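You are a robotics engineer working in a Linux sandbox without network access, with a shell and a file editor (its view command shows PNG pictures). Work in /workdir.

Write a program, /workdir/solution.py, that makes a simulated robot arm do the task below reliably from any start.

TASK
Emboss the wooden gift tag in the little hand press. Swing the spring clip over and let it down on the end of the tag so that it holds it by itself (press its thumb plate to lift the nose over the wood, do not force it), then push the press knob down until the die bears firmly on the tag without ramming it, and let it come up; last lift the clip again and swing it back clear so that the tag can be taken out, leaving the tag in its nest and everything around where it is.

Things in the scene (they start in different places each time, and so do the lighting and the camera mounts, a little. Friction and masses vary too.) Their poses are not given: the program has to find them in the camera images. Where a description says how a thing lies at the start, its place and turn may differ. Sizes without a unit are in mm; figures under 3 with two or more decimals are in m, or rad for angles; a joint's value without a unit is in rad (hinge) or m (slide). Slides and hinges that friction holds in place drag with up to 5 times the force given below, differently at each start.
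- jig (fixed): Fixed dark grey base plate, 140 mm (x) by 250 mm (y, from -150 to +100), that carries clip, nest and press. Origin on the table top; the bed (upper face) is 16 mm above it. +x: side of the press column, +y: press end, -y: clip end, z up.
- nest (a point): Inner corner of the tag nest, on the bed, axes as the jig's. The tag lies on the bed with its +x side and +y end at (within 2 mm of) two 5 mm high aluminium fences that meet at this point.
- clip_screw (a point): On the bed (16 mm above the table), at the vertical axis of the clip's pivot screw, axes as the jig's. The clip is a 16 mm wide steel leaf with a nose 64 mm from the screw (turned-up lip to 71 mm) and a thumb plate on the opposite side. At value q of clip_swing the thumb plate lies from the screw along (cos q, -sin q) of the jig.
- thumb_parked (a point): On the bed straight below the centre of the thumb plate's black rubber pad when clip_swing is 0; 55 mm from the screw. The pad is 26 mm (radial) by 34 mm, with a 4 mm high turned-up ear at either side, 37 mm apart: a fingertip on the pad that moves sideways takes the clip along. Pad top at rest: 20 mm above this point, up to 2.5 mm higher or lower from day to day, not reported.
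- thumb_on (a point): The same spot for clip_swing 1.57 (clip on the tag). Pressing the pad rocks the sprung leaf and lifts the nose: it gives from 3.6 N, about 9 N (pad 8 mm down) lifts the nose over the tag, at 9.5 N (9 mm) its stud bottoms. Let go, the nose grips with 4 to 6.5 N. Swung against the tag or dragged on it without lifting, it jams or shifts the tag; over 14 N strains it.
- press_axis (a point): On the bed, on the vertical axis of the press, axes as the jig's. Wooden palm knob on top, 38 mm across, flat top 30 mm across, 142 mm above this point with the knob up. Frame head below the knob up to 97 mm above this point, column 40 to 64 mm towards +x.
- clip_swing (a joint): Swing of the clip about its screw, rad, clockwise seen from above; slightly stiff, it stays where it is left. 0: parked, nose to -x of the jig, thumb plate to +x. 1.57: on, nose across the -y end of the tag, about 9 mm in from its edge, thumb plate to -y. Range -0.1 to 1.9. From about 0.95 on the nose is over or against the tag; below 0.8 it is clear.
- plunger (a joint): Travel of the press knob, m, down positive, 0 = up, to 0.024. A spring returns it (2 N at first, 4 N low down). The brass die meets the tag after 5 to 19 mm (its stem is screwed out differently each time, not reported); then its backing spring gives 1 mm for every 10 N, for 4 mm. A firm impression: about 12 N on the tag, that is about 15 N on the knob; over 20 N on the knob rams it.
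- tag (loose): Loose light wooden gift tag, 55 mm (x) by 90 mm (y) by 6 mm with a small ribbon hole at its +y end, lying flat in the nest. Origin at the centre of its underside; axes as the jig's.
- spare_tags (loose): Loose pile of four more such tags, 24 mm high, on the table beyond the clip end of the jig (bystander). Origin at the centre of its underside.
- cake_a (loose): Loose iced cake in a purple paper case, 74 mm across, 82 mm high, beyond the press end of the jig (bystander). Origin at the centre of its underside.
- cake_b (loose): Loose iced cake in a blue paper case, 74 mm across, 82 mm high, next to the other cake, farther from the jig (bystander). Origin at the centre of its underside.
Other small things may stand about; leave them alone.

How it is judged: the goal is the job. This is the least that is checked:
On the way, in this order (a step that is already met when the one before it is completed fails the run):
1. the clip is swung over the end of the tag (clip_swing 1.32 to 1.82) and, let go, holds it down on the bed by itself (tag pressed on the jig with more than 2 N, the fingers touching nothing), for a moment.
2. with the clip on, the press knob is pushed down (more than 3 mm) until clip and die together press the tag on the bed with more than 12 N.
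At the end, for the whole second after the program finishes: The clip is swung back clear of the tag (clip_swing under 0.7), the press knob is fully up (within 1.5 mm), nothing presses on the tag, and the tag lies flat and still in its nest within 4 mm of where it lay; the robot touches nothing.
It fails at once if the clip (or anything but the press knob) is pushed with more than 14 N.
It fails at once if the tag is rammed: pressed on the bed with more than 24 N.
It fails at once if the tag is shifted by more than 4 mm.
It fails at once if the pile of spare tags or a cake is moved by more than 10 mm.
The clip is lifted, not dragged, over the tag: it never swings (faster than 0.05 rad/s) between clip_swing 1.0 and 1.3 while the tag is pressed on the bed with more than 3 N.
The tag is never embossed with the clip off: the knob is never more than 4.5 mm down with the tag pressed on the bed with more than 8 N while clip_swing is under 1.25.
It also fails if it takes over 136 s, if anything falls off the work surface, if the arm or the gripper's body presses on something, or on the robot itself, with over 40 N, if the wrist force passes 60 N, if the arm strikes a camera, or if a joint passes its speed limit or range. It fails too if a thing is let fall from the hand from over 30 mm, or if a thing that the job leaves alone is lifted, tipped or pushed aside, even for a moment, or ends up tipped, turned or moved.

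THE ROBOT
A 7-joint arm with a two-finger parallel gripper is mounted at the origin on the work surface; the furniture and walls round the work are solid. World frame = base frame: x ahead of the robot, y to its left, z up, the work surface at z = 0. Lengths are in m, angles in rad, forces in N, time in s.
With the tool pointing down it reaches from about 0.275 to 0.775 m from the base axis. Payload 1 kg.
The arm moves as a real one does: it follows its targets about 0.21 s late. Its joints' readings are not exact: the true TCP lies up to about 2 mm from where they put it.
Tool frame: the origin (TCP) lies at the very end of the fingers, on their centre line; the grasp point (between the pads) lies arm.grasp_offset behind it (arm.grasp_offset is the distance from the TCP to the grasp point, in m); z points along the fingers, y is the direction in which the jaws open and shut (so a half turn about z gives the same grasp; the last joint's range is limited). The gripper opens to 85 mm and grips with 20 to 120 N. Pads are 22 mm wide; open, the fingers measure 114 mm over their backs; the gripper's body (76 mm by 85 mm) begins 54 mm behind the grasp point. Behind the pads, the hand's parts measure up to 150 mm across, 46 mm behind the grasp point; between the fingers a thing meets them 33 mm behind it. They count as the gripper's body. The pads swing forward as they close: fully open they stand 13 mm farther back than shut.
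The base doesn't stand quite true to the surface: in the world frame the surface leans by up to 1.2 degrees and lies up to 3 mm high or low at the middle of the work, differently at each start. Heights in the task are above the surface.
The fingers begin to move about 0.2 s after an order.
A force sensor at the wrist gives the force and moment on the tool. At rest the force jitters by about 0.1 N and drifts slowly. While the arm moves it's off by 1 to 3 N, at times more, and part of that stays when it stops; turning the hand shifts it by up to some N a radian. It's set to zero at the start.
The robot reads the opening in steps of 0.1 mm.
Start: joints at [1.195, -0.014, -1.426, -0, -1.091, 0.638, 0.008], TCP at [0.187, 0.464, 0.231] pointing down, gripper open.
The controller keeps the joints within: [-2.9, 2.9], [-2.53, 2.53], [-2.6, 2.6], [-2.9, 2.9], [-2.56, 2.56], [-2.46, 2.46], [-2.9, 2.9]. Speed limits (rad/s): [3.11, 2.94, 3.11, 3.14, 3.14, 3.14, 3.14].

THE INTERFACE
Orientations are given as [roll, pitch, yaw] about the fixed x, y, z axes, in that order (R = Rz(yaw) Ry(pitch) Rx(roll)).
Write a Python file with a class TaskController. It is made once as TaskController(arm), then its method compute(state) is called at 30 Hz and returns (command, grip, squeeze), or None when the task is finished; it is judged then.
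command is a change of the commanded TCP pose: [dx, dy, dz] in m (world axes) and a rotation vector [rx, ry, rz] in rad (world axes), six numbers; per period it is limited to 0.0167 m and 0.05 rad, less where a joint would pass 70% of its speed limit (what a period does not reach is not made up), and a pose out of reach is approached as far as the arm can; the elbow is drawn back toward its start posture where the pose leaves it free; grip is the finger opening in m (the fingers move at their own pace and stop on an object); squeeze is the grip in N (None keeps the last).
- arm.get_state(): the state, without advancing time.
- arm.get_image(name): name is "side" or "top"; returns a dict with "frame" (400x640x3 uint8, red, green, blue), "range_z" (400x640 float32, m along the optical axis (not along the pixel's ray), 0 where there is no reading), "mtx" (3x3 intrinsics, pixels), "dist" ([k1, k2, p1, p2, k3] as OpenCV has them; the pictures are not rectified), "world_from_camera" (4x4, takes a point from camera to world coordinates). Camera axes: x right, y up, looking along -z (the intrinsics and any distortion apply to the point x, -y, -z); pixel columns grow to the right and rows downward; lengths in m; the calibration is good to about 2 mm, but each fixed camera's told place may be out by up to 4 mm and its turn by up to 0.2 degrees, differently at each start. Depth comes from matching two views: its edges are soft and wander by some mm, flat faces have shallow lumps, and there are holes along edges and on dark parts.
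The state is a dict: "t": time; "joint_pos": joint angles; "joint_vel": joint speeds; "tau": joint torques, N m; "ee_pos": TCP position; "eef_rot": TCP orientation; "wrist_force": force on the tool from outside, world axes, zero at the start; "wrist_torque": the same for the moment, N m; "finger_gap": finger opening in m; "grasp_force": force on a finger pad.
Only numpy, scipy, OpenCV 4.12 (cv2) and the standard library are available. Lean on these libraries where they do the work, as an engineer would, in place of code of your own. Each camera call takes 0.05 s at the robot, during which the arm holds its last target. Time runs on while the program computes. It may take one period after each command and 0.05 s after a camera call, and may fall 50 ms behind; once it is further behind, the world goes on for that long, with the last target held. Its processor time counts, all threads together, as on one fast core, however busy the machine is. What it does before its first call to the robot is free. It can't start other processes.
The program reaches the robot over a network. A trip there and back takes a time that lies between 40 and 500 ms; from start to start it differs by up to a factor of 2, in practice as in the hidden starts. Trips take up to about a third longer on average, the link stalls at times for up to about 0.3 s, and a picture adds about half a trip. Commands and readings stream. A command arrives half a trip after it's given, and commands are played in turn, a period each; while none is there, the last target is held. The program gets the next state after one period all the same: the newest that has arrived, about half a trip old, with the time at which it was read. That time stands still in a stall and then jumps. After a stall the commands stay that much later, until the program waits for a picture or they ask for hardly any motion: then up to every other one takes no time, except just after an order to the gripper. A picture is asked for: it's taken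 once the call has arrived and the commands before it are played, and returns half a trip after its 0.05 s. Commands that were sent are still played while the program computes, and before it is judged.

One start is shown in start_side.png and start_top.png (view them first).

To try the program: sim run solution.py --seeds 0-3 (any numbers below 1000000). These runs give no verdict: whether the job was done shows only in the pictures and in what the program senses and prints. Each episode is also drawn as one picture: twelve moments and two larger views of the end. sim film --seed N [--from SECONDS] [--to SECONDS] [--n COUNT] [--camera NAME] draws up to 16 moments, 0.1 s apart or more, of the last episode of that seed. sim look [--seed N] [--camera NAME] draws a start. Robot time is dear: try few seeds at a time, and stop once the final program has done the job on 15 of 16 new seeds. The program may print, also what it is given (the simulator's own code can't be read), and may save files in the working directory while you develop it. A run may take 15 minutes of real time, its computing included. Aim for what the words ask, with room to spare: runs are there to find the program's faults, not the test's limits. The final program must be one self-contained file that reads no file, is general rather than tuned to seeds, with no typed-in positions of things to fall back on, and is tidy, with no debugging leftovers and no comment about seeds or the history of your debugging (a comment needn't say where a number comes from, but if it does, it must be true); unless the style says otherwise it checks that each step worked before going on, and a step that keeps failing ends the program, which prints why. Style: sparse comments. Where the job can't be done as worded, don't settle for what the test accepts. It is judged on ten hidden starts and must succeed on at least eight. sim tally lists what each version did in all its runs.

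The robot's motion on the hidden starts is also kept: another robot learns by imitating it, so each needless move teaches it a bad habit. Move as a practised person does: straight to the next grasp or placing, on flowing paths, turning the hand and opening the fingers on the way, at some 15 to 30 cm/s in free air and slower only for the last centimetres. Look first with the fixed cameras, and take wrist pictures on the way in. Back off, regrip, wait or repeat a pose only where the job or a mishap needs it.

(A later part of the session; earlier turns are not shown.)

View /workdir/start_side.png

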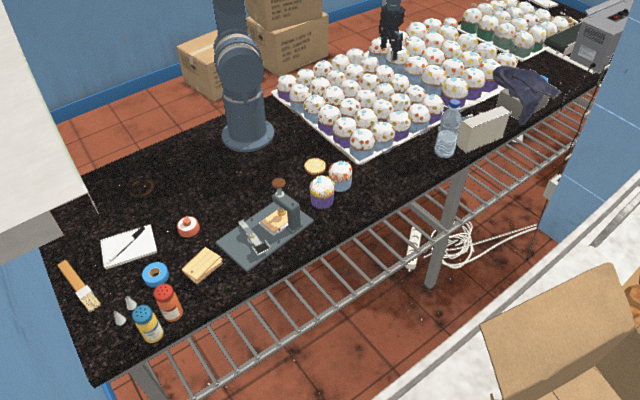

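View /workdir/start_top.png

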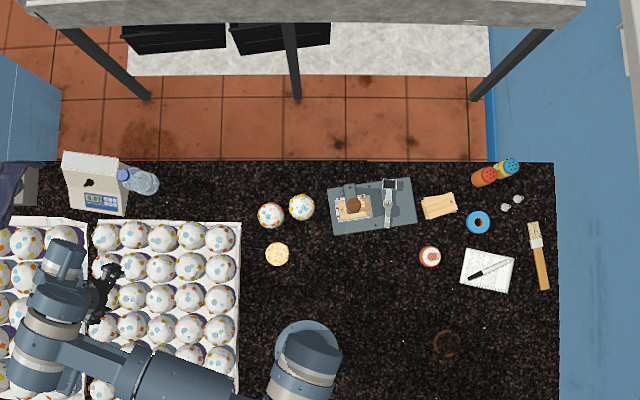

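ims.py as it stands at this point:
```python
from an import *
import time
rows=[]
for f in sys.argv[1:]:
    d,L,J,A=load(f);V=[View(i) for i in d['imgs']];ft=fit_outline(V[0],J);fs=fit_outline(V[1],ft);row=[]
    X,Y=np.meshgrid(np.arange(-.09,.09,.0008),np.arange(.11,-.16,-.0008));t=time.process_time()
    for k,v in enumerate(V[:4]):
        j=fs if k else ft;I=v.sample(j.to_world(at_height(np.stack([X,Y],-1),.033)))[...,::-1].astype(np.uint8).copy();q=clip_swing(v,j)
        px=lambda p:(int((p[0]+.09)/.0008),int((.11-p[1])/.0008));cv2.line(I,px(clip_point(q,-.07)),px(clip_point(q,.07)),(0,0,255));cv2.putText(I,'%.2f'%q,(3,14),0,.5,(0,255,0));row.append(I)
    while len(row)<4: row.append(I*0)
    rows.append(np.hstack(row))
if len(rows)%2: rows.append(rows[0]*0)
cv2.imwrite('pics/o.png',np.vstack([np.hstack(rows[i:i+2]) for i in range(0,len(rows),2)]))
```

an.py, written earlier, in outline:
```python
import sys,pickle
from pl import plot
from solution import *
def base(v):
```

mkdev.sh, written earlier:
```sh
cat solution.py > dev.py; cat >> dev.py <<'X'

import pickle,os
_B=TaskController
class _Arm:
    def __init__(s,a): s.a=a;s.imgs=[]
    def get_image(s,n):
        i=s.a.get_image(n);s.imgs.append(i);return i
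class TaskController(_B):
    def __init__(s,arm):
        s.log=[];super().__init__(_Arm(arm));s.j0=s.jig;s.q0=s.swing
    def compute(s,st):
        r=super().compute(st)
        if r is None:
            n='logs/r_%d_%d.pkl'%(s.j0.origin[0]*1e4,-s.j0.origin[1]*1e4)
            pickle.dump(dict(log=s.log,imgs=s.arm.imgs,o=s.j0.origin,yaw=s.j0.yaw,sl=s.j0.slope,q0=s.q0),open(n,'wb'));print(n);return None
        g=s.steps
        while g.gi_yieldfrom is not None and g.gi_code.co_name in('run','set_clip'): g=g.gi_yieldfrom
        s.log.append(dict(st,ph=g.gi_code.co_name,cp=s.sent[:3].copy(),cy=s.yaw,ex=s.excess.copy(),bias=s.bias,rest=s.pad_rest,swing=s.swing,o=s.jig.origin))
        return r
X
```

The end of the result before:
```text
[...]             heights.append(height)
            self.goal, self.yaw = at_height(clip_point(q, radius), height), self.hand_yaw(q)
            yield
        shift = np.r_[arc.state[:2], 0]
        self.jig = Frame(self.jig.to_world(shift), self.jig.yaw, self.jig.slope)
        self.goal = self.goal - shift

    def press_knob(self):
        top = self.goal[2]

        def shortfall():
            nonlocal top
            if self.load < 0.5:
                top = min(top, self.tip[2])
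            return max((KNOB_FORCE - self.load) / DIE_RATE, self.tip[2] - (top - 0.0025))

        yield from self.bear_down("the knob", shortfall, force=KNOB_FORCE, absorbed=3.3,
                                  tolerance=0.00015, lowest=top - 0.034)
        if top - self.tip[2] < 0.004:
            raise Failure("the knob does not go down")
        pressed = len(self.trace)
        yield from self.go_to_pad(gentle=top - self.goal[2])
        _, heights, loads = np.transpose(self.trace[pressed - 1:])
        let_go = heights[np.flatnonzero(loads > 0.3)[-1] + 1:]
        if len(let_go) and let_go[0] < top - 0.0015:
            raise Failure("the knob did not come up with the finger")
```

```bash
cd /workdir; mv logs/r_* old; sh mkdev.sh; sim run dev.py --seeds 100-105 | grep -v drawn; python3 an.py logs/r_*; python3 ims.py logs/r_*
```

View /workdir/pics/o.png

```text
seed 100: ran (28.92 s, 0.06 s of it while the program computed)
  peaks (forces smoothed over 0.04 s; joint_speed as a share of its limit): {'wrist_N': 15.43, 'joint_speed': 0.23}
  printed:
    Done: the tag is embossed and the clip is clear.
    logs/r_4706_201.pkl
seed 101: ran (27.4 s, 0.07 s of it while the program computed)
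  peaks (forces smoothed over 0.04 s; joint_speed as a share of its limit): {'wrist_N': 15.89, 'joint_speed': 0.24}
  printed:
    Done: the tag is embossed and the clip is clear.
    logs/r_4235_620.pkl
seed 102: ran (25.28 s, 0.1 s of it while the program computed)
  peaks (forces smoothed over 0.04 s; joint_speed as a share of its limit): {'wrist_N': 15.12, 'joint_speed': 0.25}
  printed:
    Done: the tag is embossed and the clip is clear.
    logs/r_4546_-112.pkl
seed 103: ran (29.84 s, 0.07 s of it while the program computed)
  peaks (forces smoothed over 0.04 s; joint_speed as a share of its limit): {'wrist_N': 14.97, 'joint_speed': 0.29}
  printed:
    Done: the tag is embossed and the clip is clear.
    logs/r_4678_1879.pkl
seed 104: ran (27.02 s, 0.1 s of it while the program computed)
  peaks (forces smoothed over 0.04 s; joint_speed as a share of its limit): {'wrist_N': 15.48, 'joint_speed': 0.24}
  printed:
    Done: the tag is embossed and the clip is clear.
    logs/r_4410_511.pkl
seed 105: ran (26.52 s, 0.07 s of it while the program computed)
  peaks (forces smoothed over 0.04 s; joint_speed as a share of its limit): {'wrist_N': 15.43, 'joint_speed': 0.24}
  printed:
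    Done: the tag is embossed and the clip is clear.
    logs/r_4652_-595.pkl
6 run
r_4235_620.pkl T 25.4 yaw 0.01 q0 0.34 rest 0.9 | clip Nmax 9.2 tot 10.4 Fr 4.6 Ft 1.2 d 8.2..8.7 Nmin 8.6 | knob 15.2 lat 5.0 trav 12.5
    rel top: used [-1.7 -0.2] arc [-1.1  0.9] [-0.9  1. ] -base [-2.  -0.2] side [ 7.5 -6.5] seen [1.62, 0.24] bias [0.4 0.7 0.9 1. ]
r_4410_511.pkl T 24.9 yaw -0.05 q0 0.24 rest 1.9 | clip Nmax 9.4 tot 10.6 Fr 4.5 Ft 2.4 d 8.0..8.6 Nmin 8.7 | knob 14.7 lat 5.2 trav 9.8
    rel top: used [3.3 0.5] arc [4.3 1.7] [4.6 1.5] -base [3.9 0.6] side [5.6 0.4] seen [1.62, 0.24] bias [0.4 0.6 0.9 1. ]
r_4546_-112.pkl T 23.4 yaw 0.01 q0 0.18 rest 2.0 | clip Nmax 9.2 tot 10.2 Fr 4.0 Ft 2.2 d 8.3..8.6 Nmin 8.6 | knob 14.7 lat 3.9 trav 6.8
    rel top: used [-3.7 -1.3] arc [-4.5 -2. ] [-4.4 -1.9] -base [-4.2 -2.8] side [  2.  -11.9] seen [1.6, 0.28] bias [0.3 0.4 0.5 0.5]
r_4652_-595.pkl T 24.4 yaw -0.00 q0 0.14 rest 6.0 | clip Nmax 9.3 tot 10.5 Fr 5.0 Ft 2.3 d 8.2..8.6 Nmin 8.7 | knob 15.0 lat 3.8 trav 10.8
    rel top: used [-2.8 -6. ] arc [-3.5 -6.6] [-3.3 -6.6] -base [-3.4 -8.5] side [  0.7 -11.7] seen [1.62, 0.24] bias [0.4 0.8 0.9 1. ]
r_4678_1879.pkl T 27.8 yaw 0.03 q0 -0.00 rest -1.7 | clip Nmax 9.5 tot 10.7 Fr 3.9 Ft 4.0 d 8.0..8.9 Nmin 8.9 | knob 14.7 lat 3.6 trav 15.6
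    rel top: used [-1.6 -6. ] arc [-0.4 -8.5] [ 0.1 -8.8] -base [-1.9 -8.3] side [-3.3 -6.5] seen [1.64, 0.28] bias [0.4 0.7 0.9 1.1]
r_4706_201.pkl T 26.9 yaw -0.13 q0 0.14 rest 2.0 | clip Nmax 9.3 tot 10.3 Fr 4.0 Ft 2.2 d 8.2..8.7 Nmin 8.5 | knob 14.9 lat 4.2 trav 19.1
    rel top: used [1.4 4.9] arc [1.  4.8] [1.2 4.9] -base [1.6 5.8] side [ 5.7 -1.4] seen [1.6, 0.26] bias [0.3 0.4 0.5 0.5]
```

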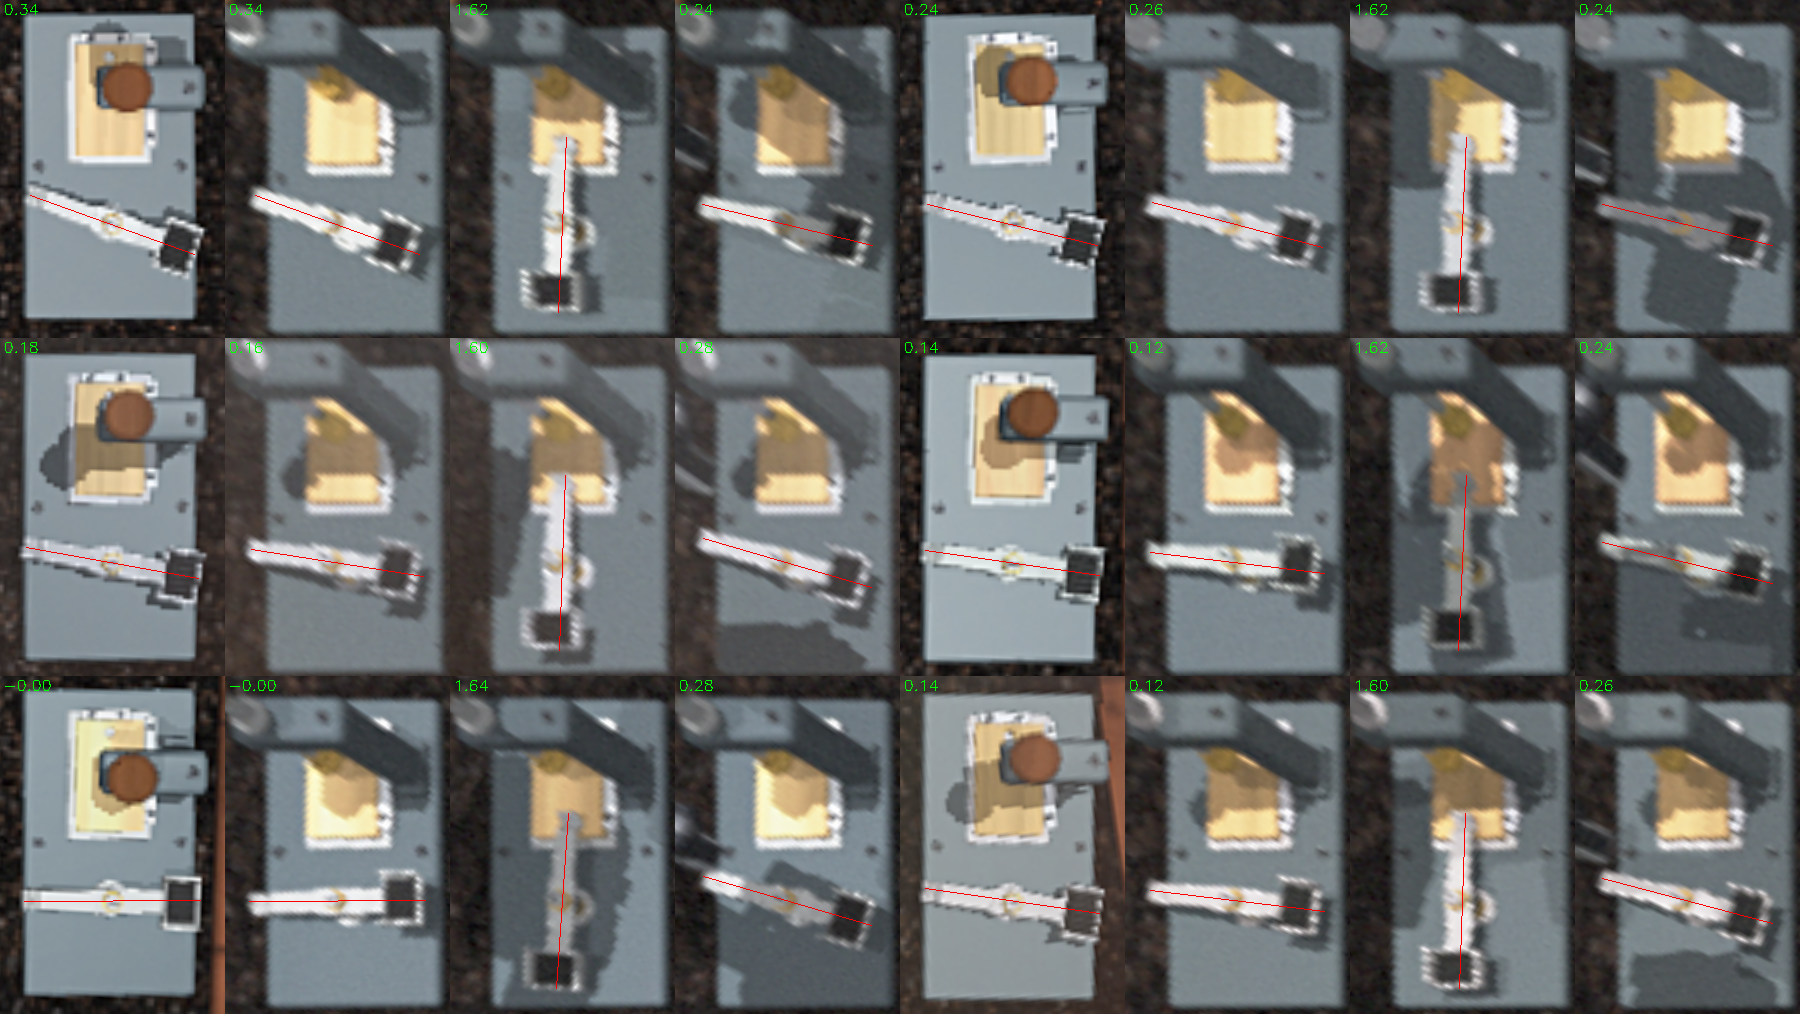

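```bash
cd /workdir; mkdir -p fin; mv logs/r_* fin; sim run dev.py --seeds 106-115 | grep -v -e drawn -e printed; python3 an.py logs/r_* | sed 's/rel top.*seen/seen/'; python3 ims.py logs/r_*
cat > tag.py <<'E'
from an import *
for f in sys.argv[1:]:
    d,L,J,A=load(f);V=[View(i) for i in d['imgs']];fs=fit_outline(V[1],fit_outline(V[0],J));o=np.arange(-.01,.01,.0002);r=[]
    for v in(V[1],V[-1]):
        e=[]
        for P in(np.stack(np.broadcast_arrays(-.0275+o[None],np.linspace(-.008,.02,12)[:,None]),-1),np.stack(np.broadcast_arrays(np.linspace(-.02,.02,12)[:,None],-.015+o[None]),-1)):
            c=v.sample(fs.to_world(at_height(P,.021)));y=((c[...,0]-c[...,2])/(c[...,0]+c[...,2])).mean(0);lo,hi=y[:10].mean(),y[-10:].mean();e.append(o[np.argmax(y>(lo+hi)/2)])
        r.append(e)
    t=A('t');N=A('grasp_force');F=A('wrist_force');ph=A('ph');free=np.convolve(N>0,np.ones(7),'same')==0
    print(f,np.round(np.diff(r,axis=0)[0]*1e3,1),'pics',len(V),'contacts',int((np.diff((N>.1)*1)>0).sum()),'free |Fz| %.1f |M| %.2f'%(abs(F[free,2]).max(),abs(A('wrist_torque')[free]).max()))
E
python3 tag.py fin/r_* logs/r_*
```

View /workdir/pics/o.png

```text
seed 106: ran (26.46 s, 0.07 s of it while the program computed)
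  peaks (forces smoothed over 0.04 s; joint_speed as a share of its limit): {'wrist_N': 14.79, 'joint_speed': 0.24}
    Done: the tag is embossed and the clip is clear.
    logs/r_4636_938.pkl
seed 107: ran (28.44 s, 0.12 s of it while the program computed)
  peaks (forces smoothed over 0.04 s; joint_speed as a share of its limit): {'wrist_N': 15.84, 'joint_speed': 0.26}
    Done: the tag is embossed and the clip is clear.
    logs/r_4659_1372.pkl
seed 108: ran (26.93 s, 0.08 s of it while the program computed)
  peaks (forces smoothed over 0.04 s; joint_speed as a share of its limit): {'wrist_N': 15.09, 'joint_speed': 0.25}
    Done: the tag is embossed and the clip is clear.
    logs/r_4500_54.pkl
seed 109: ran (28.02 s, 0.07 s of it while the program computed)
  peaks (forces smoothed over 0.04 s; joint_speed as a share of its limit): {'wrist_N': 22.52, 'joint_speed': 0.26}
    Done: the tag is embossed and the clip is clear.
    logs/r_4642_731.pkl
seed 110: ran (29.28 s)
  peaks (forces smoothed over 0.04 s; joint_speed as a share of its limit): {'wrist_N': 22.88, 'joint_speed': 0.24}
    Done: the tag is embossed and the clip is clear.
    logs/r_4511_744.pkl
seed 111: ran (29.05 s, 0.07 s of it while the program computed)
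  peaks (forces smoothed over 0.04 s; joint_speed as a share of its limit): {'wrist_N': 21.85, 'joint_speed': 0.26}
    Done: the tag is embossed and the clip is clear.
    logs/r_4416_384.pkl
seed 112: ran (28.82 s, 0.12 s of it while the program computed)
  peaks (forces smoothed over 0.04 s; joint_speed as a share of its limit): {'wrist_N': 15.23, 'joint_speed': 0.22}
    Done: the tag is embossed and the clip is clear.
    logs/r_4565_-798.pkl
seed 113: ran (30.12 s, 0.07 s of it while the program computed)
  peaks (forces smoothed over 0.04 s; joint_speed as a share of its limit): {'wrist_N': 15.04, 'joint_speed': 0.25}
    Done: the tag is embossed and the clip is clear.
    logs/r_4731_1314.pkl
seed 114: ran (28.3 s, 0.07 s of it while the program computed)
  peaks (forces smoothed over 0.04 s; joint_speed as a share of its limit): {'wrist_N': 15.94, 'joint_speed': 0.3}
    Done: the tag is embossed and the clip is clear.
    logs/r_4499_1387.pkl
seed 115: ran (26.44 s, 0.11 s of it while the program computed)
  peaks (forces smoothed over 0.04 s; joint_speed as a share of its limit): {'wrist_N': 15.58, 'joint_speed': 0.27}
    Done: the tag is embossed and the clip is clear.
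    logs/r_4375_-249.pkl
10 run
r_4375_-249.pkl T 24.6 yaw -0.07 q0 -0.00 rest 0.7 | clip Nmax 9.4 tot 10.6 Fr 3.1 Ft 3.9 d 8.0..8.7 Nmin 8.6 | knob 15.1 lat 4.1 trav 12.8
    seen [1.56, 0.3] bias [0.3 0.4 0.4 0.4]
r_4416_384.pkl T 27.0 yaw -0.06 q0 0.06 rest 5.1 | clip Nmax 9.5 tot 10.9 Fr 4.9 Ft 1.5 d 8.0..8.7 Nmin 8.6 | knob 21.2 lat 5.7 trav 16.0
    seen [1.64, 0.24] bias [0.3 0.4 0.6 0.9]
r_4499_1387.pkl T 26.5 yaw 0.16 q0 0.02 rest 1.0 | clip Nmax 9.5 tot 10.4 Fr 3.2 Ft 3.6 d 8.1..8.8 Nmin 8.8 | knob 15.4 lat 4.5 trav 18.7
    seen [1.6, 0.26] bias [0.4 0.7 0.8 1. ]
r_4500_54.pkl T 25.0 yaw 0.03 q0 0.18 rest 3.8 | clip Nmax 9.2 tot 10.4 Fr 4.6 Ft 1.4 d 8.1..8.6 Nmin 8.8 | knob 14.6 lat 4.1 trav 15.4
    seen [1.56, 0.3] bias [0.4 0.6 0.9 1. ]
r_4511_744.pkl T 27.1 yaw -0.04 q0 0.24 rest -0.7 | clip Nmax 9.5 tot 10.8 Fr 4.6 Ft 2.7 d 8.1..8.8 Nmin 8.8 | knob 22.2 lat 5.9 trav 16.1
    seen [1.6, 0.28] bias [0.3 0.4 0.5 1.1]
r_4565_-798.pkl T 26.7 yaw -0.13 q0 0.16 rest -0.5 | clip Nmax 9.5 tot 10.3 Fr 3.6 Ft 3.1 d 8.0..8.5 Nmin 8.5 | knob 14.4 lat 5.3 trav 12.4
    seen [1.64, 0.24] bias [0.3 0.4 0.4 0.5]
r_4636_938.pkl T 24.4 yaw -0.13 q0 0.32 rest -0.2 | clip Nmax 9.6 tot 10.7 Fr 5.0 Ft 1.8 d 7.9..8.6 Nmin 8.9 | knob 14.5 lat 3.2 trav 6.6
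    seen [1.58, 0.26] bias [0.4 0.7 0.9 0.9]
r_4642_731.pkl T 26.0 yaw 0.11 q0 0.24 rest 3.2 | clip Nmax 9.5 tot 11.8 Fr 6.0 Ft 4.0 d 8.1..8.9 Nmin 8.6 | knob 22.2 lat 5.8 trav 16.2
    seen [1.54, 0.32] bias [0.4 0.7 0.9 1.4]
r_4659_1372.pkl T 26.4 yaw -0.01 q0 0.10 rest 1.2 | clip Nmax 9.4 tot 10.2 Fr 3.9 Ft 2.7 d 8.0..8.6 Nmin 8.8 | knob 15.3 lat 4.2 trav 14.0
    seen [1.58, 0.28] bias [0.4 0.8 0.9 0.9]
r_4731_1314.pkl T 28.0 yaw 0.00 q0 0.18 rest 3.2 | clip Nmax 9.3 tot 10.4 Fr 3.7 Ft 2.6 d 8.2..8.9 Nmin 8.8 | knob 14.7 lat 3.4 trav 18.0
    seen [1.58, 0.28] bias [0.4 0.6 0.9 1.1]
fin/r_4235_620.pkl [0.8 0.4] pics 4 contacts 3 free |Fz| 2.4 |M| 0.11
fin/r_4410_511.pkl [ 0.4 -0.2] pics 4 contacts 3 free |Fz| 1.8 |M| 0.06
fin/r_4546_-112.pkl [0. 0.] pics 4 contacts 3 free |Fz| 2.9 |M| 0.05
fin/r_4652_-595.pkl [0.4 0.4] pics 4 contacts 3 free |Fz| 2.6 |M| 0.09
fin/r_4678_1879.pkl [0. 0.] pics 4 contacts 3 free |Fz| 2.8 |M| 0.10
fin/r_4706_201.pkl [0.  0.2] pics 4 contacts 3 free |Fz| 2.6 |M| 0.05
logs/r_4375_-249.pkl [0.2 0. ] pics 4 contacts 3 free |Fz| 2.6 |M| 0.09
logs/r_4416_384.pkl [ 0.  -0.2] pics 4 contacts 3 free |Fz| 1.7 |M| 0.07
logs/r_4499_1387.pkl [0.2 0.4] pics 4 contacts 3 free |Fz| 2.6 |M| 0.09
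logs/r_4500_54.pkl [0. 0.] pics 4 contacts 3 free |Fz| 2.0 |M| 0.08
logs/r_4511_744.pkl [0.2 0. ] pics 4 contacts 3 free |Fz| 2.2 |M| 0.15
logs/r_4565_-798.pkl [0. 0.] pics 4 contacts 3 free |Fz| 2.1 |M| 0.06
logs/r_4636_938.pkl [-0.4  0. ] pics 4 contacts 3 free |Fz| 2.3 |M| 0.09
logs/r_4642_731.pkl [ 0.  -0.4] pics 4 contacts 3 free |Fz| 2.2 |M| 0.05
logs/r_4659_1372.pkl [0.  0.2] pics 4 contacts 3 free |Fz| 3.0 |M| 0.08
logs/r_4731_1314.pkl [1.  0.2] pics 4 contacts 3 free |Fz| 2.6 |M| 0.08
```

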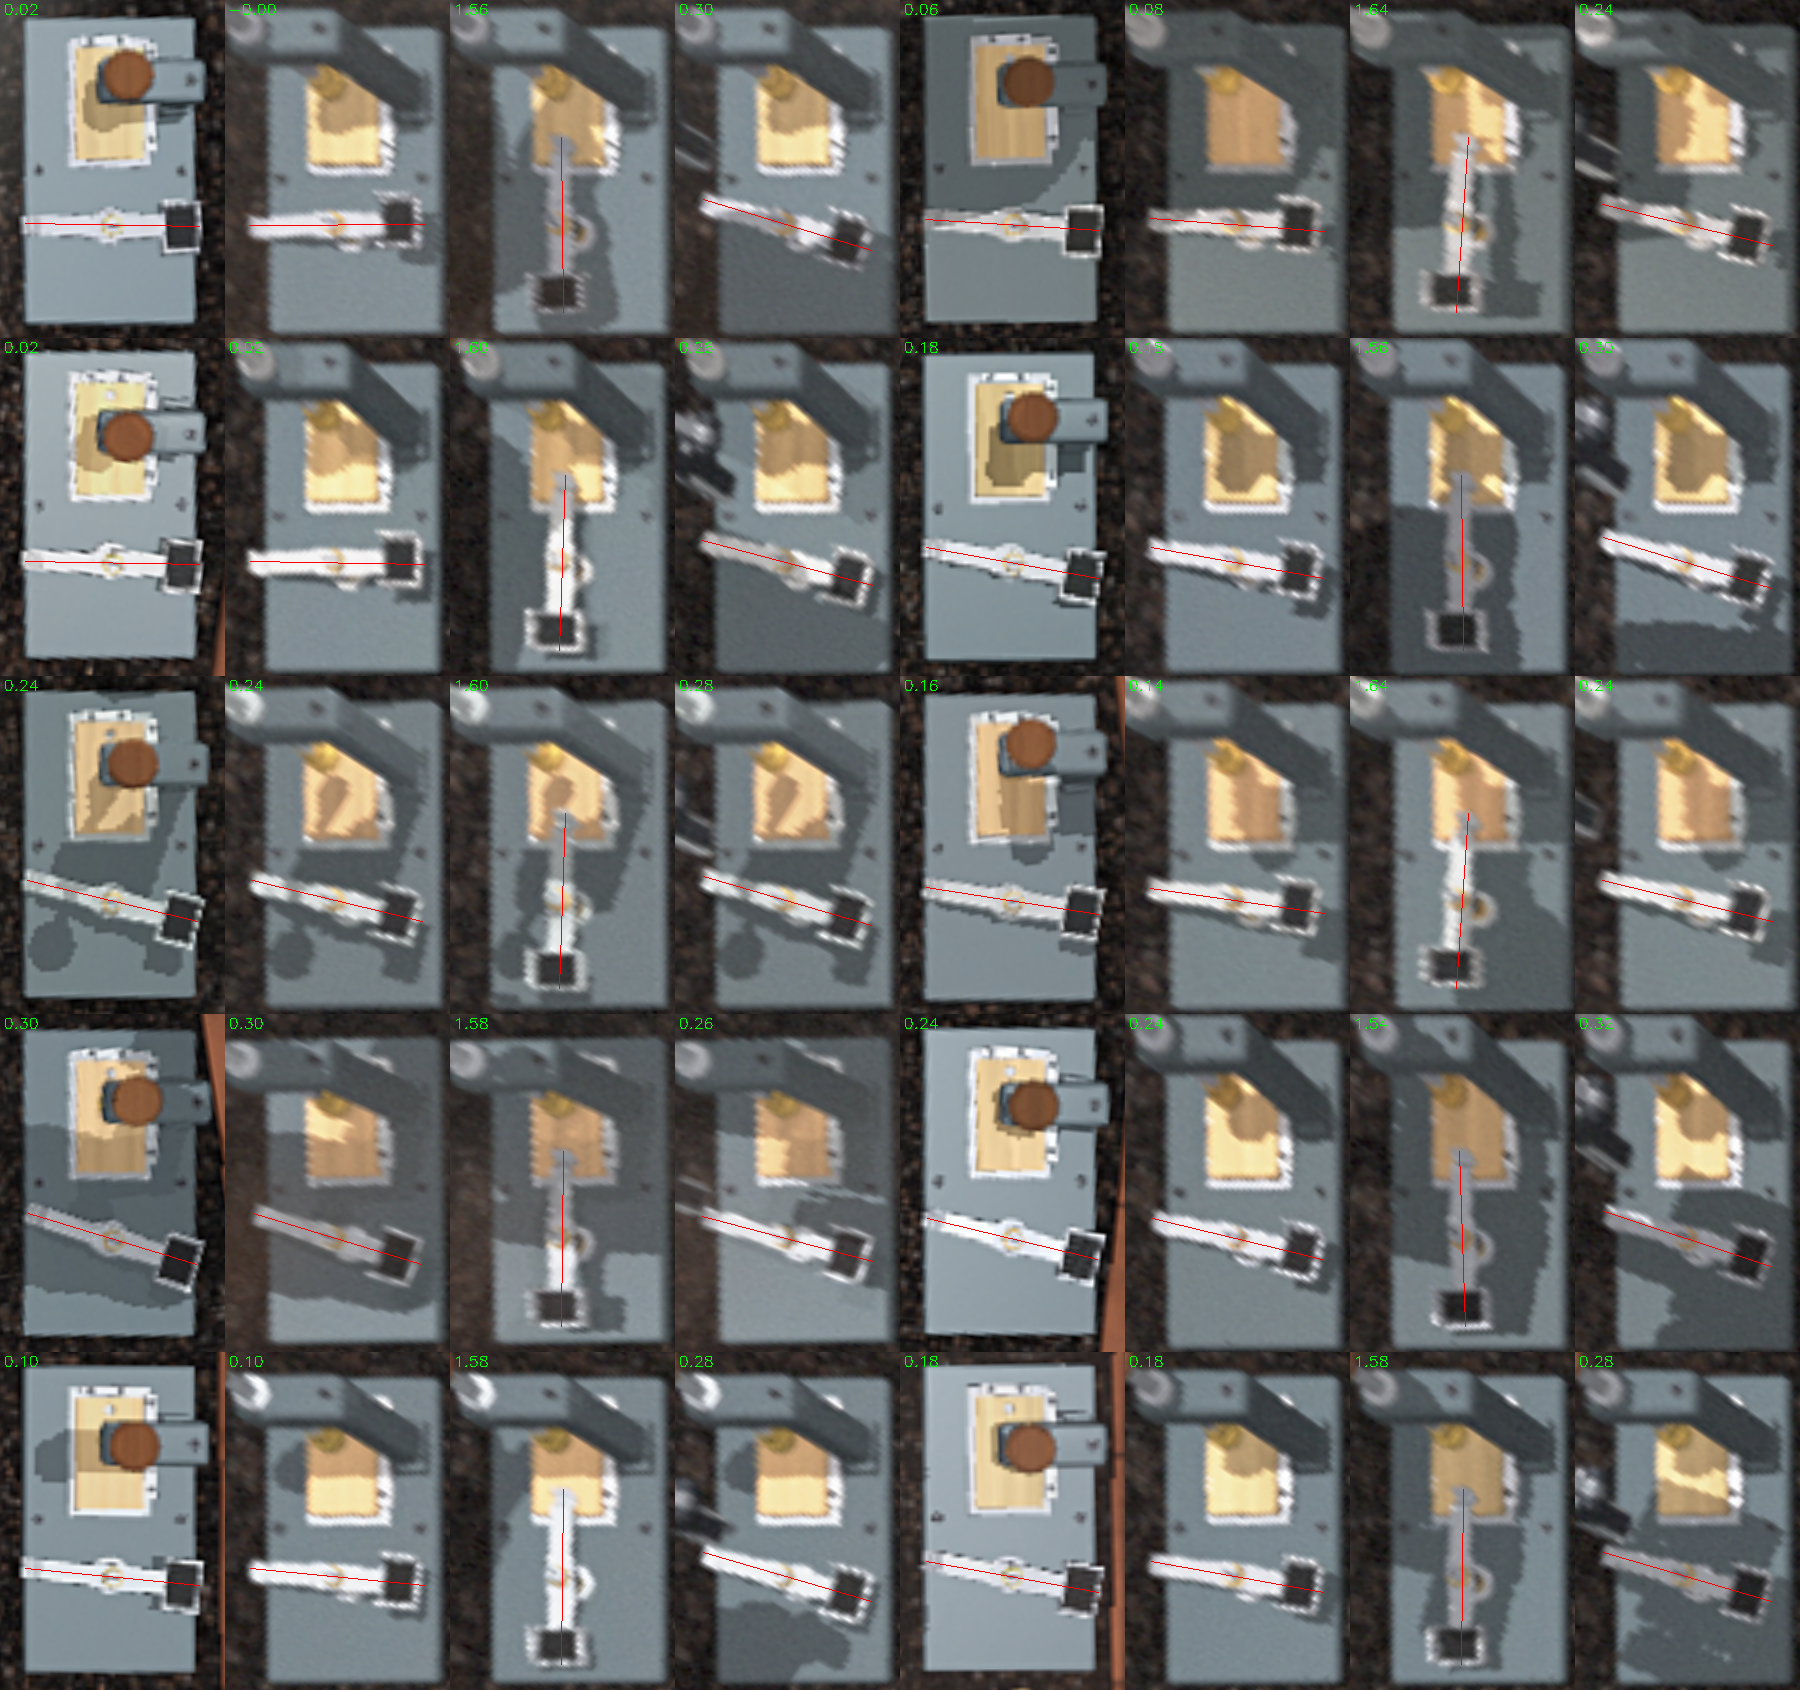

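```bash
cd /workdir; cat > kn.py <<'E'
from an import *
S=[]
for f in sys.argv[1:]:
    d,L,J,A=load(f);t=A('t');p=J.to_local(A('ee_pos'));c=J.to_local(A('cp'));N=2*A('grasp_force');i=np.argmax(N);k=slice(i-70,i+25);tau=A('tau')
    S+=[(f,t[k],[(p[k,2]-KNOB_TOP).clip(-1,p[i,2]-KNOB_TOP+.006)*1e3,(c[k,2]-KNOB_TOP).clip(-1,p[i,2]-KNOB_TOP+.006)*1e3]),('N tau2 -tau3',t[k],[N[k],(tau[k,1]-tau[i-70,1]).clip(-5,30),(tau[i-70,2]-tau[k,2]).clip(-5,30)])]
cv2.imwrite('pics/pl.png',plot(S,H=170))
E
python3 kn.py logs/r_4416* logs/r_4511* logs/r_4642* logs/r_4500*
```

View /workdir/pics/pl.png

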